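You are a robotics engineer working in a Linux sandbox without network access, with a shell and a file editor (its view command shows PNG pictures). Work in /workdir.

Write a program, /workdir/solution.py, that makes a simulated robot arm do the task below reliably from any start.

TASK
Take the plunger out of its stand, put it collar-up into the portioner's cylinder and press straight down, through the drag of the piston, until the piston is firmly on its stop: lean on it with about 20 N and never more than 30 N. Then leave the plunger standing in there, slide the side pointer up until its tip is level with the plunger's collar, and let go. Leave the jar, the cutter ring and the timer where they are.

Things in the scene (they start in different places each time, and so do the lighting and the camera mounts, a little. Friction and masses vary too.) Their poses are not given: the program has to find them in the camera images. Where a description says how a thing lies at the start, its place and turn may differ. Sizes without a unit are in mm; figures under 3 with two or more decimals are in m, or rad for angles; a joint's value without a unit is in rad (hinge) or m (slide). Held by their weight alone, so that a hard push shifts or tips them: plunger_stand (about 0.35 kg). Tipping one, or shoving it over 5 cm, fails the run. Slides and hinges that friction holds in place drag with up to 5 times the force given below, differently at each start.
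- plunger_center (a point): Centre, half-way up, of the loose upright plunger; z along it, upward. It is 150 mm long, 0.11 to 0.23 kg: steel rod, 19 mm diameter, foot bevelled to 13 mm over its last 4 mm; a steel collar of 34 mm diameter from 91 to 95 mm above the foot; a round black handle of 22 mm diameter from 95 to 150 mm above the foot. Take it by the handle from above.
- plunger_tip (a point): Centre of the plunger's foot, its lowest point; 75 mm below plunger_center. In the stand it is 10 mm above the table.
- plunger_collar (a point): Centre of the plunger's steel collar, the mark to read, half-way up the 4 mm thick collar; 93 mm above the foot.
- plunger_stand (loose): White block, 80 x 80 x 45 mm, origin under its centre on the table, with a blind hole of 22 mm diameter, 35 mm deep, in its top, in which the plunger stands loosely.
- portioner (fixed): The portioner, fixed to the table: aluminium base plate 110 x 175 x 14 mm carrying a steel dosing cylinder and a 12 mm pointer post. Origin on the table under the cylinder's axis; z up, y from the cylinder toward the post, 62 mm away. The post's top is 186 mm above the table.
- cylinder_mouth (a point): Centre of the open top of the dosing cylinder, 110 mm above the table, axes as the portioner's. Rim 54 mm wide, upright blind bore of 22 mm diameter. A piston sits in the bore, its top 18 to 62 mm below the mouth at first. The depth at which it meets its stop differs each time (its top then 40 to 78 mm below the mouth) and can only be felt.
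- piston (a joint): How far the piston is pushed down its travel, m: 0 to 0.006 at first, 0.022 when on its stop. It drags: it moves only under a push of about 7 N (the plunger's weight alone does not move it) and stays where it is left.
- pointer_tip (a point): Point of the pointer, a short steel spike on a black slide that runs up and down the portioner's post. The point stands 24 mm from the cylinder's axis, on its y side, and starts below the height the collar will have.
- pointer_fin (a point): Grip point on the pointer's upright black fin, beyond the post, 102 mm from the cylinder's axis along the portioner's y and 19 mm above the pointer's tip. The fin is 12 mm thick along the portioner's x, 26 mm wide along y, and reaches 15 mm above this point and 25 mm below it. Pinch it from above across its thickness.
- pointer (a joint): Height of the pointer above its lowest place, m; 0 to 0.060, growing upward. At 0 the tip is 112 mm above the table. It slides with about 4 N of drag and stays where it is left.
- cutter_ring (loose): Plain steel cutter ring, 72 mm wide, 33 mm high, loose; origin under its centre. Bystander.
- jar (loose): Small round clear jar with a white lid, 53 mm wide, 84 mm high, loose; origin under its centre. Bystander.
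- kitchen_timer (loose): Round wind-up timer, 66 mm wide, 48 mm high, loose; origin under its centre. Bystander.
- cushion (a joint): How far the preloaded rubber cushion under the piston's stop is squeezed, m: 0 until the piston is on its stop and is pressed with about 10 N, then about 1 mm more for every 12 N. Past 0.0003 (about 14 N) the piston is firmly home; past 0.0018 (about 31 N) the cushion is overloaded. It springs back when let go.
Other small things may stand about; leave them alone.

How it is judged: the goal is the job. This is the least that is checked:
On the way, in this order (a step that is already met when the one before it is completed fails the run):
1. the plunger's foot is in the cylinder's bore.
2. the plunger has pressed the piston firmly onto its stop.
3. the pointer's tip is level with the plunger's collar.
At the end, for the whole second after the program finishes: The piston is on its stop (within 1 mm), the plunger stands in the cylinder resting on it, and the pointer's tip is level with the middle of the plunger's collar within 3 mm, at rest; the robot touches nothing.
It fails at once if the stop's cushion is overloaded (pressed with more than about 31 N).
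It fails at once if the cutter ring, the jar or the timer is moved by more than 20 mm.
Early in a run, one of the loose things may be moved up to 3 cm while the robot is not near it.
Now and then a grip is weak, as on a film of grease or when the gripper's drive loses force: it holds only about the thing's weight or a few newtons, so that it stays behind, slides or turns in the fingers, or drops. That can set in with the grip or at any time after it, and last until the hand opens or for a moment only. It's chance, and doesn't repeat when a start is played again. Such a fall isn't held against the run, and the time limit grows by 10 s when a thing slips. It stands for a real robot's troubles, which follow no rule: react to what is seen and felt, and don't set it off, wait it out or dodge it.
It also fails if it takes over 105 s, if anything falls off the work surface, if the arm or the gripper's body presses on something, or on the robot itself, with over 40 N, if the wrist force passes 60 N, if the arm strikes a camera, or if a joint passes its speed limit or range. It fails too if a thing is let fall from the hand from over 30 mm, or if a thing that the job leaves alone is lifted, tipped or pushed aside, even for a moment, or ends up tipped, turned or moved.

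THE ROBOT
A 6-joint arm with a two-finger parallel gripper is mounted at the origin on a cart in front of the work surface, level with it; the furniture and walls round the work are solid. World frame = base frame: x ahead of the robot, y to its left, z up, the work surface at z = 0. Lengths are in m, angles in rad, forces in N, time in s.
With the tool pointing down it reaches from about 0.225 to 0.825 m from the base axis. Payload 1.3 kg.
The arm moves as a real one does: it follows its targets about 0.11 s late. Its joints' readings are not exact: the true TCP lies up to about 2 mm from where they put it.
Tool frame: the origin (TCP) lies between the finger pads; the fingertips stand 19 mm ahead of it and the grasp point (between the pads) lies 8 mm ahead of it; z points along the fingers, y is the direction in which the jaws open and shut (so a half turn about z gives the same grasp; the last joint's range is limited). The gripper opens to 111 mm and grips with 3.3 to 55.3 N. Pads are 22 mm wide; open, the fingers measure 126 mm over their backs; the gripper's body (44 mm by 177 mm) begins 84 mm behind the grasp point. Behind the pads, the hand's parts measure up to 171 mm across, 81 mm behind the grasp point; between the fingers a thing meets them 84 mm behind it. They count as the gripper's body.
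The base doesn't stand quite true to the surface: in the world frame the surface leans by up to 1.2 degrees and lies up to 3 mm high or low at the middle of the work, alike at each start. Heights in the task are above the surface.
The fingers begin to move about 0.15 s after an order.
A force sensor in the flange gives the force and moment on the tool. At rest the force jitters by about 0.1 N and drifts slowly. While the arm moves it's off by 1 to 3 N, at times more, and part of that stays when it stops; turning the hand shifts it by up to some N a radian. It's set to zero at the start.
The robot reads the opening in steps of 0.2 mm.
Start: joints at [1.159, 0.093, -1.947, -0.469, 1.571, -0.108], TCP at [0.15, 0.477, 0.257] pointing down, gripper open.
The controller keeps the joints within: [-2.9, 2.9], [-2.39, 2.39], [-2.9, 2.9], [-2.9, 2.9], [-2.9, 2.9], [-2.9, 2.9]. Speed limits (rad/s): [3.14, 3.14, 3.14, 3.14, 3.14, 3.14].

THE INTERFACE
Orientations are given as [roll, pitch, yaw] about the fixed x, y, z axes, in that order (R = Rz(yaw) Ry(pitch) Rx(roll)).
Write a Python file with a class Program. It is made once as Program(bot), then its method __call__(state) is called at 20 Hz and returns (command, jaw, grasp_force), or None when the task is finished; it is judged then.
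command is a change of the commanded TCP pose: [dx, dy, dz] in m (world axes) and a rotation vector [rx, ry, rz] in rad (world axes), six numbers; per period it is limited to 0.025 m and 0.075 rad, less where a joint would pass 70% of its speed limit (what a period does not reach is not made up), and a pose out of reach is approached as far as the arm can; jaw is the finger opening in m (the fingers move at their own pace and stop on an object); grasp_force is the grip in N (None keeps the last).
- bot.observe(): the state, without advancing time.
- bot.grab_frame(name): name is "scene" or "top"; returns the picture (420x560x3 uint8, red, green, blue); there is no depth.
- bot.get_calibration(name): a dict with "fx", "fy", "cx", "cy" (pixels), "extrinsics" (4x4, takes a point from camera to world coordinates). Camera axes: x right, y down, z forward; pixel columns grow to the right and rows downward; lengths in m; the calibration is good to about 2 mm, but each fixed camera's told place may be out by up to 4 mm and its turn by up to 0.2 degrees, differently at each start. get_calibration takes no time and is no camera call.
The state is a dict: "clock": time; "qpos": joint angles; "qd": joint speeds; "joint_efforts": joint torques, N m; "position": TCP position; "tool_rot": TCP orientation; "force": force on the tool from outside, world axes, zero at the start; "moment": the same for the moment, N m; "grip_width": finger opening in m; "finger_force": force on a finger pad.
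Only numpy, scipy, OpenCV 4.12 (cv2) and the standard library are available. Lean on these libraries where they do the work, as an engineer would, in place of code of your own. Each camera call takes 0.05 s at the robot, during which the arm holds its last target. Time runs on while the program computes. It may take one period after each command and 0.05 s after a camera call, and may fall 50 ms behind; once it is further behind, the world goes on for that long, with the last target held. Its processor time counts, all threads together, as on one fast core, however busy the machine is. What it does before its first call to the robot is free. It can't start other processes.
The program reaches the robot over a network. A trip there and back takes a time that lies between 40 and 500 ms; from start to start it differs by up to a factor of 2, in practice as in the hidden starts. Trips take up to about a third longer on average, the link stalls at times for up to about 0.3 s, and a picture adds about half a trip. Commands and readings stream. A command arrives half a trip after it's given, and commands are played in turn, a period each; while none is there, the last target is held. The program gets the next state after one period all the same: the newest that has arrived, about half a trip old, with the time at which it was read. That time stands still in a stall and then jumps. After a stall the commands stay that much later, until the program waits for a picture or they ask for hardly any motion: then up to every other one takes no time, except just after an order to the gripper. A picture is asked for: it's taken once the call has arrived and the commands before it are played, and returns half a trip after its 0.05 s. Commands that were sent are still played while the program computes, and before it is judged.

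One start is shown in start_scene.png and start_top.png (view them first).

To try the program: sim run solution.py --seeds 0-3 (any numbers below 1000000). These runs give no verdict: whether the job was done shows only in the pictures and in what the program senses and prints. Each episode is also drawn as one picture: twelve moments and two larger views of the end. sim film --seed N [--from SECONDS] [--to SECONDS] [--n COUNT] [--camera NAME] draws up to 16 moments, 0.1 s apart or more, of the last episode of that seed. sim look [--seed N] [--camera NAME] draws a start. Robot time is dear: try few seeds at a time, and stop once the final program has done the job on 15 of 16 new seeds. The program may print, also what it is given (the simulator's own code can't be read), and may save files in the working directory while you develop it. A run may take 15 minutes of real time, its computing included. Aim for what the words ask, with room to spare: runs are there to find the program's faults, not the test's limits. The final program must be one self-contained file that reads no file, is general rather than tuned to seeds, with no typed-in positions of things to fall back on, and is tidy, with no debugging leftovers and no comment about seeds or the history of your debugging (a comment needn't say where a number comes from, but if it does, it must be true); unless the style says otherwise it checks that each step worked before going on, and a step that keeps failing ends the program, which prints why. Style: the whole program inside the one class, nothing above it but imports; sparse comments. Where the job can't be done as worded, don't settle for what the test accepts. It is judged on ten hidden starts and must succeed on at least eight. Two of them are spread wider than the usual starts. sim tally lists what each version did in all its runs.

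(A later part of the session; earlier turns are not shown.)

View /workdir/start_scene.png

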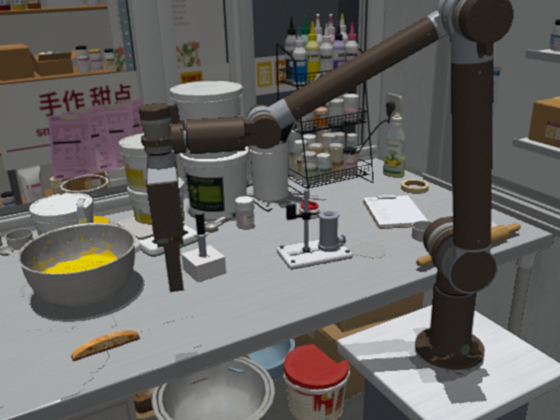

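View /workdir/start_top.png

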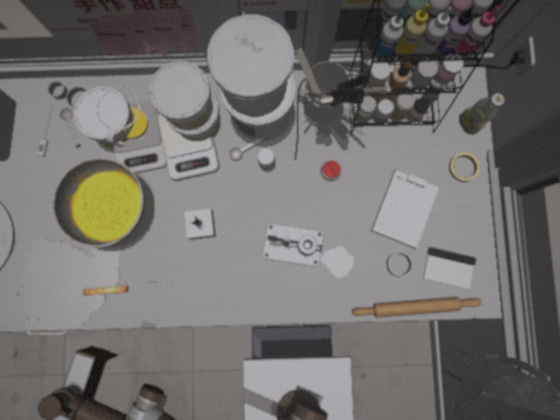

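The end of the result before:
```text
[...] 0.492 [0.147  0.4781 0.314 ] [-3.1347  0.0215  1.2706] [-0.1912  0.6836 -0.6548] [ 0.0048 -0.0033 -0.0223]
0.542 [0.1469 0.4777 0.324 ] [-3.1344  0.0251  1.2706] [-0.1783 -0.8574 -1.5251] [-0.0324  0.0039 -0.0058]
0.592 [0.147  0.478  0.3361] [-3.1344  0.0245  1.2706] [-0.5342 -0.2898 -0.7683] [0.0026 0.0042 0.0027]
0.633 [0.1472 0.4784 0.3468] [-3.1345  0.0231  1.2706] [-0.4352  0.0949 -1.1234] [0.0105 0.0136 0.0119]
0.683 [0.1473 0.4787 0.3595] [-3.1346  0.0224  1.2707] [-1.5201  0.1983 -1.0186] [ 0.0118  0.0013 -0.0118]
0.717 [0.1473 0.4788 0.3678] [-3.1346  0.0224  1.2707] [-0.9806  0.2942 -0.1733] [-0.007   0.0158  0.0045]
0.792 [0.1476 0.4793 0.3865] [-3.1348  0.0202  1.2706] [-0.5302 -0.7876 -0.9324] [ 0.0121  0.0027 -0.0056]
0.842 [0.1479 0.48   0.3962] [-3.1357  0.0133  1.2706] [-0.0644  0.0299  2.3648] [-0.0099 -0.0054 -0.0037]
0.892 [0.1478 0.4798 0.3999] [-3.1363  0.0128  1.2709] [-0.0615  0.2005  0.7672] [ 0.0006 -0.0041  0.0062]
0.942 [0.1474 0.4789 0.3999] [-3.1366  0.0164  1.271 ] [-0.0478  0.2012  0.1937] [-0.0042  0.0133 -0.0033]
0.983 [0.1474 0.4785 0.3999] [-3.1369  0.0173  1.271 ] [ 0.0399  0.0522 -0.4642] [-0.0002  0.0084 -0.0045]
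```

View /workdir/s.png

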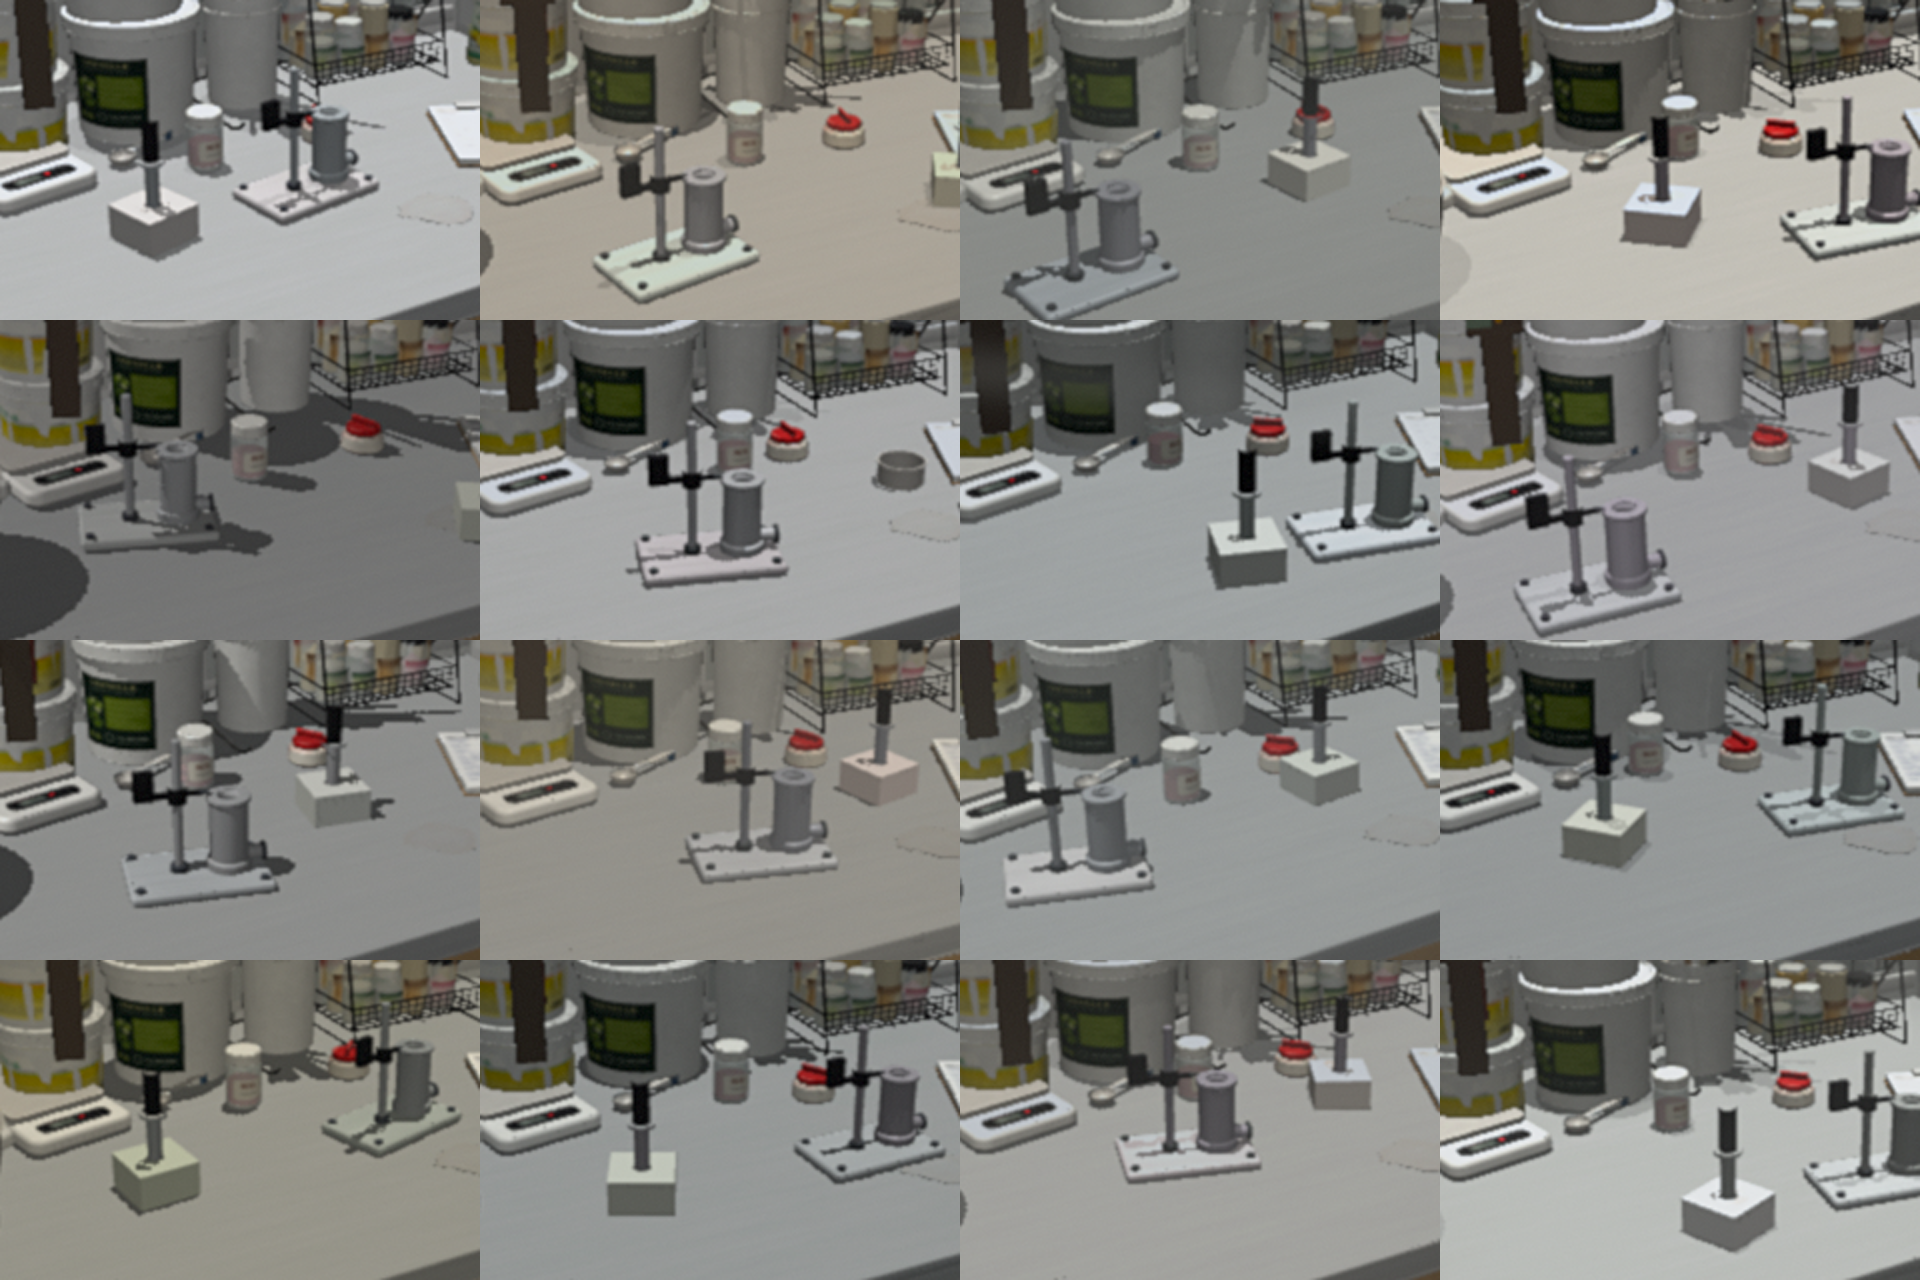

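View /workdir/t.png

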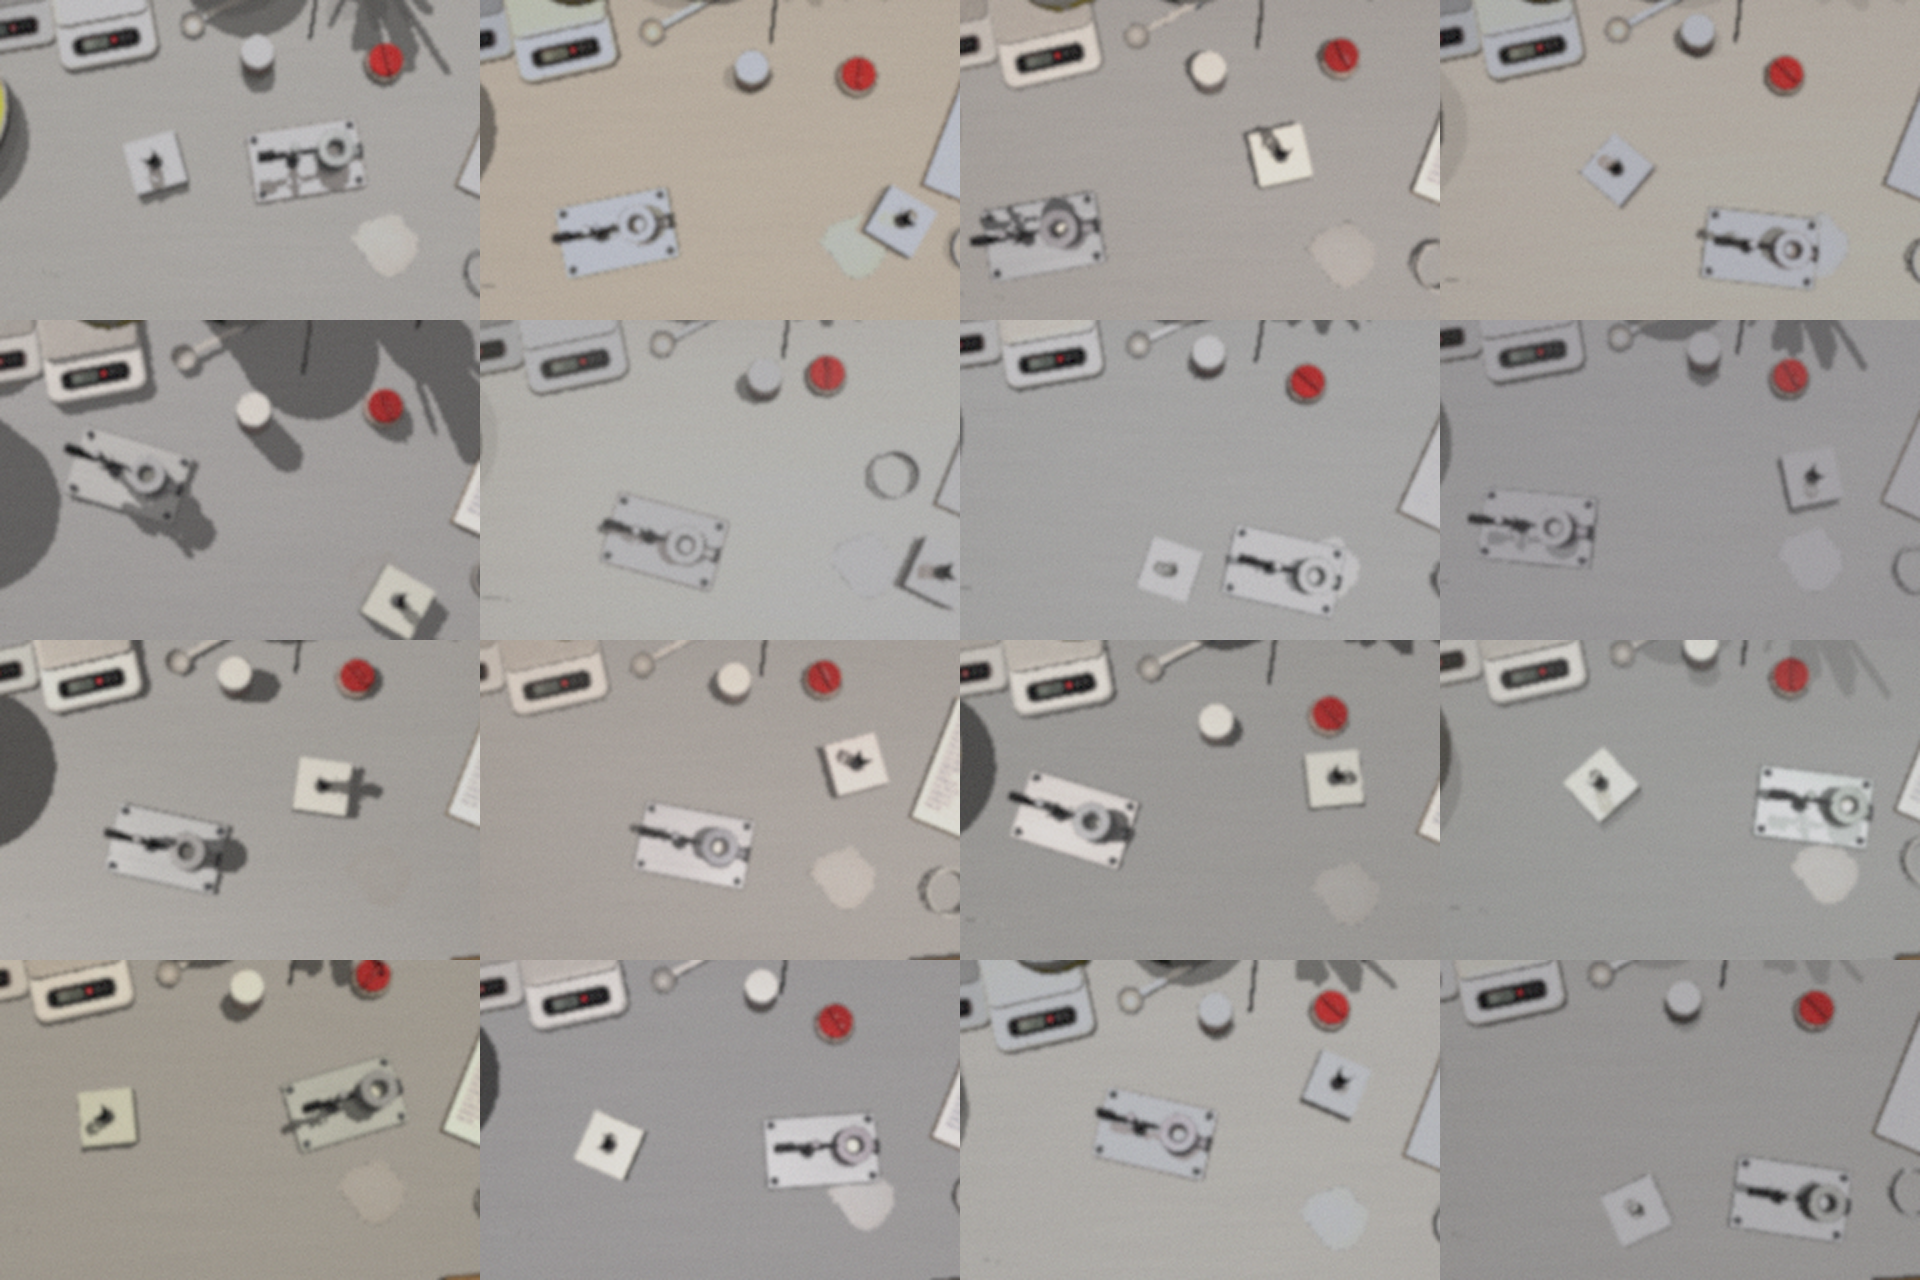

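```bash
cd /workdir; cat > g.py <<'E'
import pickle,glob,cv2,numpy as np
np.set_printoptions(precision=4,suppress=True,linewidth=200)
D=[pickle.load(open(f,'rb')) for f in sorted(glob.glob('d/p*.pkl'))]
def proj(c,P):
    E=c['extrinsics'];q=(P-E[:3,3])@E[:3,:3]
    return np.stack([c['fx']*q[...,0]/q[...,2]+c['cx'],c['fy']*q[...,1]/q[...,2]+c['cy']],-1)
def rect(img,c,ctr,yaw,z,n,res):
    g=(np.arange(n)-(n-1)/2)*res; X,Y=np.meshgrid(g,g)
    P=np.stack([ctr[0]+X*np.cos(yaw)-Y*np.sin(yaw),ctr[1]+X*np.sin(yaw)+Y*np.cos(yaw),X*0+z],-1)
    return cv2.remap(img,proj(c,P).astype(np.float32),None,cv2.INTER_CUBIC)
if __name__=='__main__':
  out=[];poses=[]
  for d in D:
    L=np.log(d['top'].astype(np.float32)+10); best=(-1,)
    for yaw in np.radians(np.arange(-30,31,1.5)):
        r=rect(L,d['top_cal'],(.47,.05),yaw,.014,300,.002)
        sat=lambda g:(lambda m:m/(m+.1))(np.sqrt((g*g).mean(2)))
        gx=cv2.blur(sat(cv2.Sobel(r,-1,1,0)),(1,80));gy=cv2.blur(sat(cv2.Sobel(r,-1,0,1)),(50,1))
        s=np.roll(gx,27,1)+np.roll(gx,-28,1)+np.roll(gy,44,0)+np.roll(gy,-44,0)
        s=s[45:-45,45:-45]
        i,j=np.unravel_index(s.argmax(),s.shape)
        if s[i,j]>best[0]:
            X,Y=(j+45-149)*.002,(i+45-149.5)*.002
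            best=(s[i,j],.47+X*np.cos(yaw)-Y*np.sin(yaw),.05+X*np.sin(yaw)+Y*np.cos(yaw),yaw)
    print(np.array(best)); poses.append(best[1:])
    out.append(rect(d['top'],d['top_cal'],best[1:3],best[3],.014,400,.0005))
  out.append(np.mean(out,0).astype(np.uint8)); out+= [out[0]*0]*3
  pickle.dump(poses,open('poses.pkl','wb'))
  cv2.imwrite('o.png',np.vstack([np.hstack(out[i:i+5]) for i in range(0,20,5)])[...,::-1])
  cv2.imwrite('s.png',np.vstack([np.hstack([cv2.resize(D[k]['scene'][y:y+125,x:x+110],None,fx=8,fy=8,interpolation=cv2.INTER_CUBIC) for k,x,y in [(1,190,195),(5,205,180)]])])[...,::-1])
E
python3 g.py
```

View /workdir/o.png

View /workdir/s.png

```text
[ 2.954   0.5627 -0.0112  0.1571]
[2.8281 0.464  0.2248 0.1833]
[ 2.2423  0.2293  0.0384 -0.4974]
[ 2.832   0.4308 -0.0487 -0.1309]
[ 2.5784  0.5791  0.2388 -0.2356]
[ 2.7504  0.4722  0.1664 -0.2618]
[ 2.6718  0.4263 -0.065  -0.1833]
[ 2.2337  0.228  -0.0224 -0.3403]
[ 2.9215  0.4893  0.1904 -0.2356]
[ 2.6904  0.4945  0.1007 -0.2356]
[2.2813 0.5578 0.2788 0.1833]
[ 2.918   0.5313 -0.1129 -0.1833]
[ 2.9646  0.5603 -0.0863  0.2618]
[ 2.8874  0.5054 -0.0781  0.0262]
[ 2.7732  0.559   0.1349 -0.2618]
[ 2.8581  0.427  -0.1062 -0.1571]
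```

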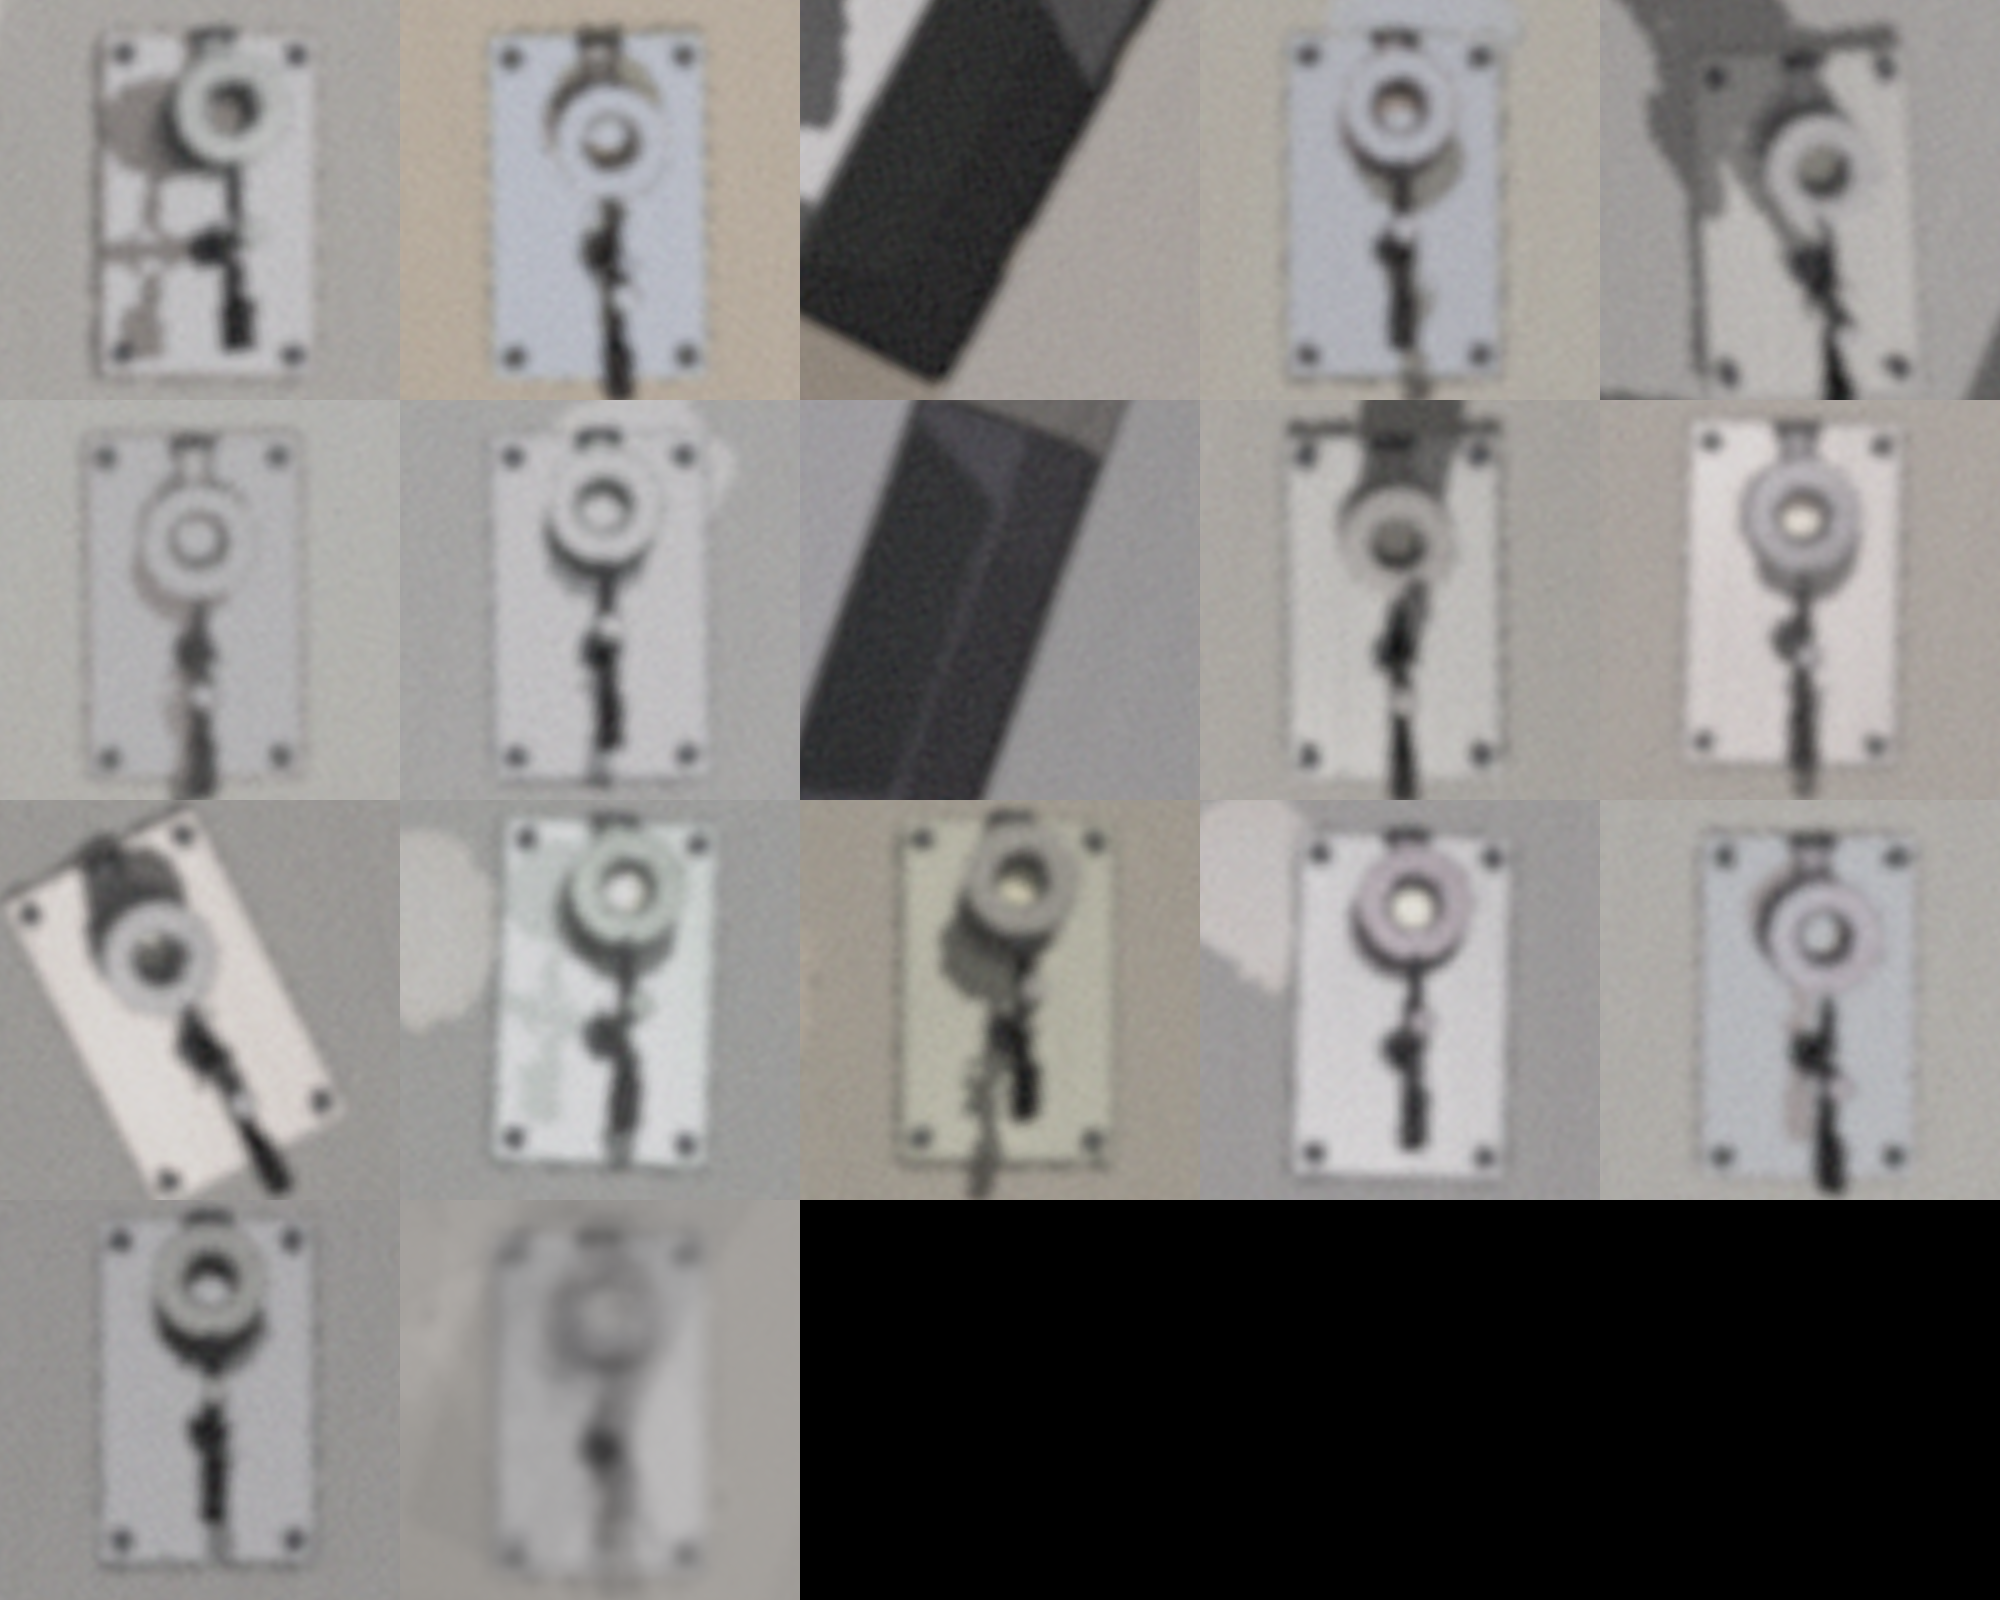

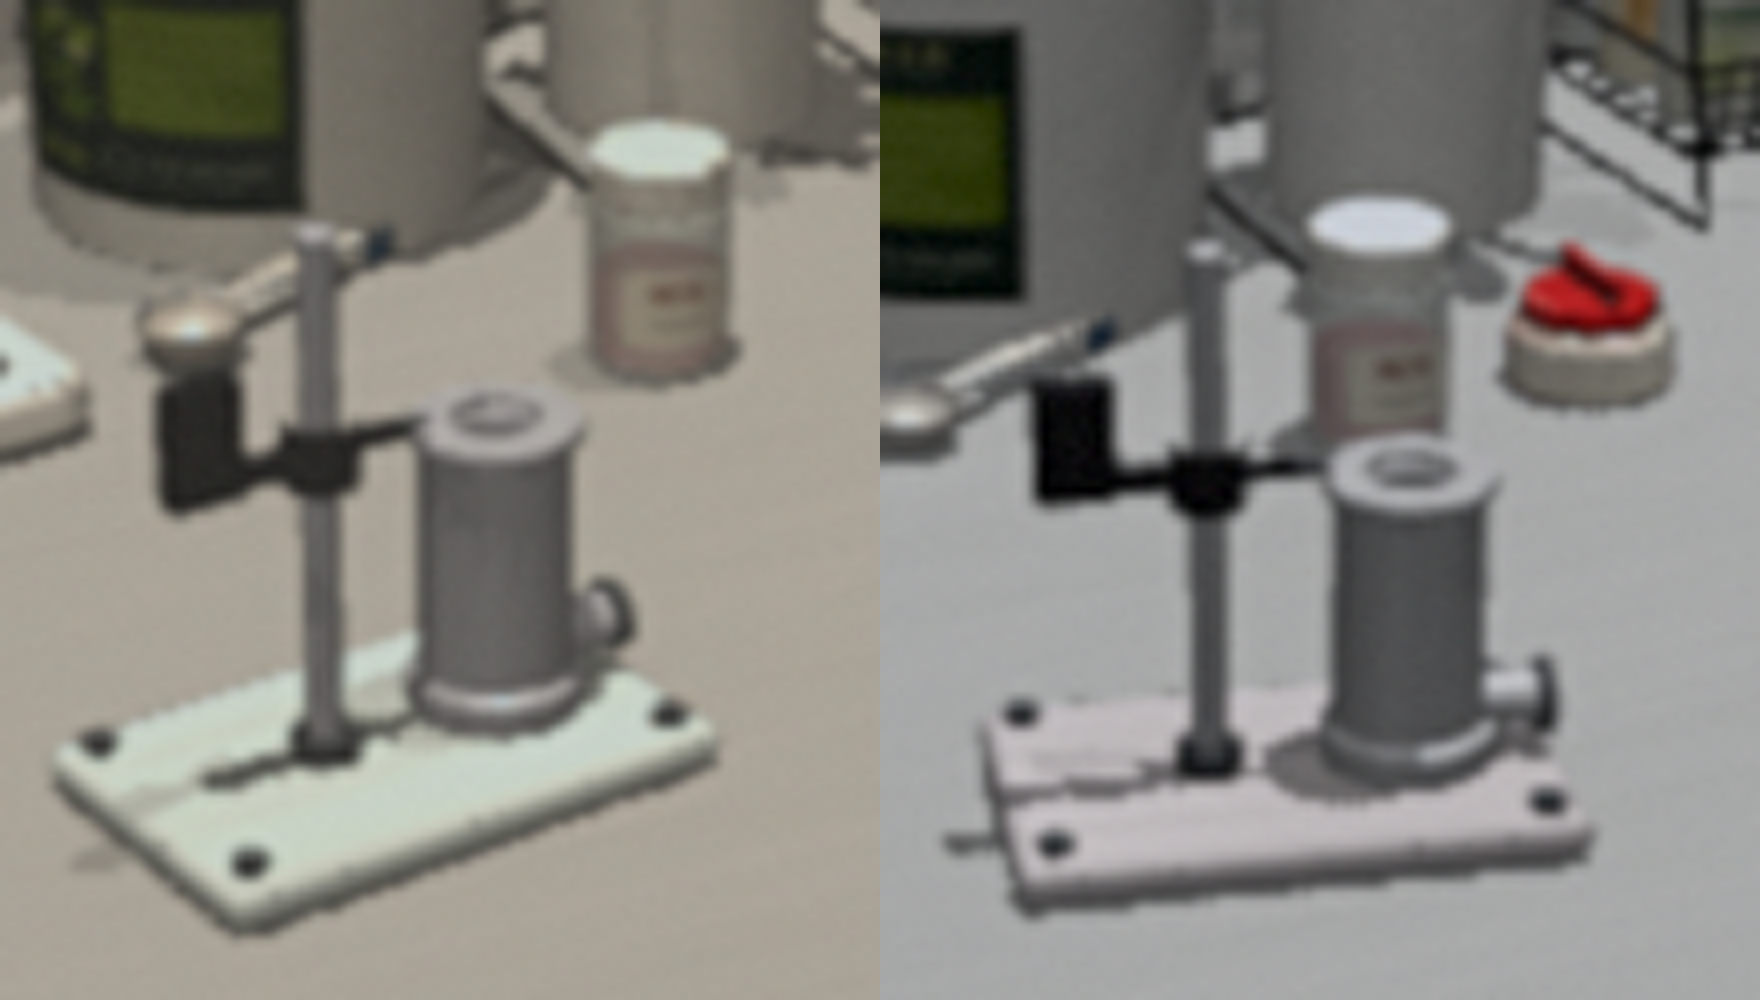

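```bash
cd /workdir; cat > touch.py <<'E'
import numpy as np, cv2, pickle
from scipy.spatial.transform import Rotation as Ro
np.set_printoptions(precision=4,suppress=True,linewidth=200)
class Program:
    def __init__(s, bot):
        s.bot=bot; s.g=s.run(); s.log=[]; s.jaw=0.0; s.cmd=np.zeros(3); s.pics=[]
    def wait(s,n):
        for i in range(n): yield np.zeros(6)
    def go(s,p,yaw,v=.2):
        R=Ro.from_euler('xyz',[np.pi,0,yaw])
        d=np.r_[p-s.st['position'],(R*Ro.from_euler('xyz',s.st['tool_rot']).inv()).as_rotvec()]
        n=int(max(np.linalg.norm(d[:3])/v,np.linalg.norm(d[3:])/.8)*20*1.5)+4
        u=np.linspace(0,1,n+1); u=u*u*(3-2*u)
        for k in np.diff(u): yield d*k
        yield from s.wait(16)
        print('go',s.st['clock'],(s.st['position']-p)*1e3,(R*Ro.from_euler('xyz',s.st['tool_rot']).inv()).as_rotvec(),s.st['force'],s.st['qpos'])
    def run(s):
        for k,(x,y) in enumerate([(.36,.30),(.36,.0),(.62,-.03),(.6,.25),(.56,-.22)]):
            yield from s.go(np.array([x,y,.25]),-.5)
            yield from s.go(np.array([x,y,.033]),-.5)
            yield from s.go(np.array([x,y,.033]),-.5)
            if k==1:
                s.pics.append((s.st,s.bot.grab_frame('scene'),s.bot.grab_frame('top')))
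            f0=s.st['force'].copy()
            while s.st['force'][2]-f0[2]<3 and s.st['position'][2]>0.005: yield np.array([0,0,-.00015,0,0,0])
            yield from s.wait(14)
            print('touch',s.st['position'],s.st['force']-f0)
            if k in(1,2):
              for j in range(8):
                if s.st['force'][2]-f0[2]>18: break
                yield np.array([0,0,-.0004,0,0,0]); yield from s.wait(12)
                print('  push',s.st['position'],s.st['force']-f0)
            for i in range(4): yield np.array([0,0,.002,0,0,0])
            yield from s.wait(10)
            yield from s.go(np.array([x,y,.25]),-.5)
        pickle.dump((s.log,s.pics),open('touch.pkl','wb'))
    def __call__(s, st):
        s.st=st; s.log.append((st,s.cmd.copy()))
        c=next(s.g,None)
        if c is None: return None
        s.cmd+=c[:3]
        return (c,s.jaw,20)
E
python3 - <<'E'
import sys; sys.path.insert(0,'/workdir')
E
sim run touch.py --seeds 6 >/dev/null 2>&1 --help; sim look --seed 4 --camera top;  sim look --seed 5 --camera top; sim look --seed 7 --camera top; sim look --seed 8 --camera top; python3 -c "
import cv2,numpy as np
cv2.imwrite('o.png',np.vstack([np.hstack([cv2.imread('pics/look_%d.png'%i) for i in r]) for r in ((3,4),(5,6))]))"
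```

View /workdir/o.png

```text
picture: /workdir/pics/look_3.png
picture: /workdir/pics/look_4.png
picture: /workdir/pics/look_5.png
picture: /workdir/pics/look_6.png
```

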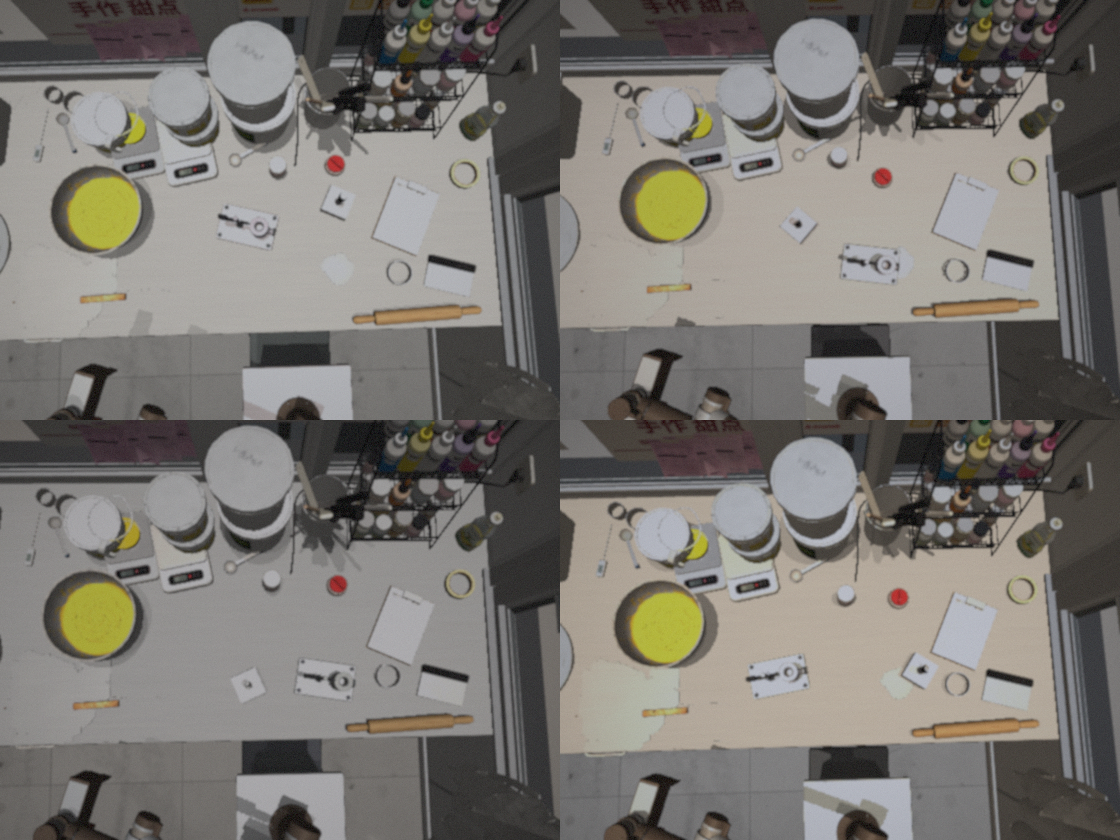

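```bash
cd /workdir; sed -i 's/\[(.36,.30),(.36,.0),(.62,-.03),(.6,.25),(.56,-.22)\]/[(.33,.32),(.31,.0),(.6,.0),(.58,.25),(.57,-.18)]/' touch.py; sim run touch.py --seeds 7; python3 -c "
import pickle,cv2,numpy as np
l,p=pickle.load(open('touch.pkl','rb'))
cv2.imwrite('o.png',cv2.resize(np.hstack(p[0][1:]),None,fx=1.7,fy=1.7,interpolation=cv2.INTER_CUBIC)[...,::-1])"
```

View /workdir/o.png

```text
seed 7: ran (92.33 s)
  peaks (forces smoothed over 0.04 s; joint_speed as a share of its limit): {'wrist_N': 25.62, 'joint_speed': 0.37}
  printed:
    go 4.1917 [3.3811 0.7886 7.76  ] [0.0178 0.0155 0.0033] [-1.842  -3.4823  0.0355] [ 0.6603  0.004  -2.0418 -0.4763  1.5472  1.1636]
    go 6.8417 [0.1687 0.112  0.1797] [-0.0003  0.0003  0.    ] [-1.2783 -3.4304  0.6372] [ 0.6529  0.5219 -2.338  -1.2895  1.5708  1.1529]
    go 7.8333 [-0.1413 -0.1377 -0.3832] [ 0.0004 -0.0006  0.0001] [-1.4772 -3.1738  0.4884] [ 0.6529  0.5229 -2.3386 -1.29    1.5708  1.1529]
    touch [0.3298 0.3199 0.0191] [-6.9595 -6.0049 15.6314]
    go 17.1833 [2.1333 1.1802 3.309 ] [-0.0042  0.0063  0.0015] [-1.5084 -3.5102 -0.1939] [ 0.6524  0.005  -2.059  -0.5007  1.5703  1.1539]
    go 20.5917 [ 0.0637 -0.2702  0.1727] [-0.0008  0.0011  0.0018] [-1.6261 -3.4815 -0.0109] [-0.1756 -0.4151 -2.3716 -0.3867  1.5718  0.3262]
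    go 23.1917 [ 0.082   0.3966 -0.2265] [ 0.001  -0.0009 -0.0021] [-1.4867 -3.3221  0.3539] [-0.172   0.4649 -2.7857 -1.679   1.5696  0.3259]
    go 24.1917 [-0.2108  0.6569 -0.2417] [ 0.     -0.0008 -0.0021] [-1.2892 -3.6481 -0.0681] [-0.172   0.4652 -2.7866 -1.6802  1.5706  0.3259]
    touch [0.3099 0.0002 0.0185] [-4.2489  0.5048 11.5326]
      push [0.3099 0.0002 0.0185] [-5.2538  0.6128 14.5899]
      push [0.3099 0.0002 0.0184] [-6.3381  0.7327 17.9397]
      push [0.3098 0.0002 0.0184] [-7.3434  1.0041 21.1806]
    go 36.275 [ 1.6983 -2.6444  1.639 ] [0.0041 0.006  0.0041] [-1.6163 -3.6899  0.0792] [-0.1796 -0.4137 -2.3692 -0.3913  1.5678  0.3244]
    go 39.4333 [ 0.2192  0.052  -0.273 ] [-0.     -0.0009 -0.0004] [-1.6228 -3.5101  0.0091] [-0.0895  0.3295 -1.6688 -0.4265  1.5708  0.4102]
    go 42.0417 [0.1409 0.162  0.2917] [-0.0005  0.0006 -0.    ] [-1.7501 -3.5689  0.2189] [-0.0895  0.686  -1.895  -1.0108  1.5713  0.4105]
    go 43.0083 [-0.1419 -0.004  -0.4554] [ 0.0003 -0.0008 -0.0001] [-1.7988 -3.6991  0.107 ] [-0.0895  0.6872 -1.8952 -1.0108  1.5704  0.4104]
    touch [ 0.6    -0.0005  0.0169] [-6.6051  0.8119 10.3207]
      push [ 0.6    -0.0005  0.0169] [-6.8965  0.7064 10.0656]
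      push [ 0.6    -0.0005  0.0169] [-9.8836  1.0468 13.8941]
      push [ 0.6    -0.0005  0.0169] [-9.3623  0.9222 13.5652]
      push [ 0.6    -0.0005  0.0169] [-12.4306   1.0929  17.4084]
      push [ 0.6    -0.0005  0.0168] [-12.9551   1.0735  17.27  ]
      push [ 0.6    -0.0005  0.0168] [-14.6392   1.2801  20.6586]
    go 56.9333 [0.185  0.4846 3.5486] [ 0.0013  0.0002 -0.0012] [-1.7226 -3.6166 -0.4355] [-0.0883  0.3252 -1.6631 -0.4178  1.5695  0.4104]
    go 59.7917 [ 0.1833 -0.3308  0.1483] [-0.0003  0.0004  0.0005] [-1.3807 -3.7169  0.0744] [ 0.3212  0.3991 -1.5655 -0.3943  1.571   0.8217]
    go 62.3833 [0.2687 0.223  0.4145] [ 0.0001  0.0011 -0.0004] [-1.4704 -3.6778  0.3113] [ 0.3222  0.7308 -1.7865 -0.9476  1.5704  0.8217]
    go 63.375 [-0.6184 -0.0761 -0.8797] [ 0.001  -0.0015 -0.0002] [-1.3907 -3.6828  0.151 ] [ 0.3222  0.732  -1.7879 -0.9474  1.5704  0.822 ]
    touch [0.5806 0.2499 0.0176] [-2.6816 -1.1158  7.0396]
    go 72.9917 [1.6591 0.9636 5.4324] [-0.0027  0.0082 -0.0054] [-1.547  -3.7137  0.0329] [ 0.3225  0.3959 -1.5576 -0.3913  1.5708  0.8171]
    go 77.1833 [-0.0526 -0.6834  0.0812] [0.0008 0.     0.0008] [-1.8342 -3.4824  0.4381] [-0.3967  0.3236 -1.6767 -0.4298  1.57    0.1042]
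    go 79.775 [0.3382 0.5899 0.2262] [-0.0005  0.0007 -0.0008] [-1.269  -3.7253  0.0095] [-0.395   0.6831 -1.9026 -1.0153  1.5715  0.1042]
    go 80.7833 [ 0.0477  0.6198 -0.4904] [-0.0006 -0.0006 -0.0009] [-1.3948 -3.9582  0.1584] [-0.395   0.6842 -1.9028 -1.0153  1.5711  0.1042]
    touch [ 0.5709 -0.1802  0.0168] [-1.8575  0.7738  4.1595]
    go 90.7833 [ 1.0564 -0.4728  3.8349] [0.0017 0.0054 0.0017] [-1.5642 -3.8563 -0.2352] [-0.3961  0.3204 -1.6718 -0.427   1.5714  0.1056]
seed 7 drawn, picture: /workdir/pics/film_19_7.png
1 run
```

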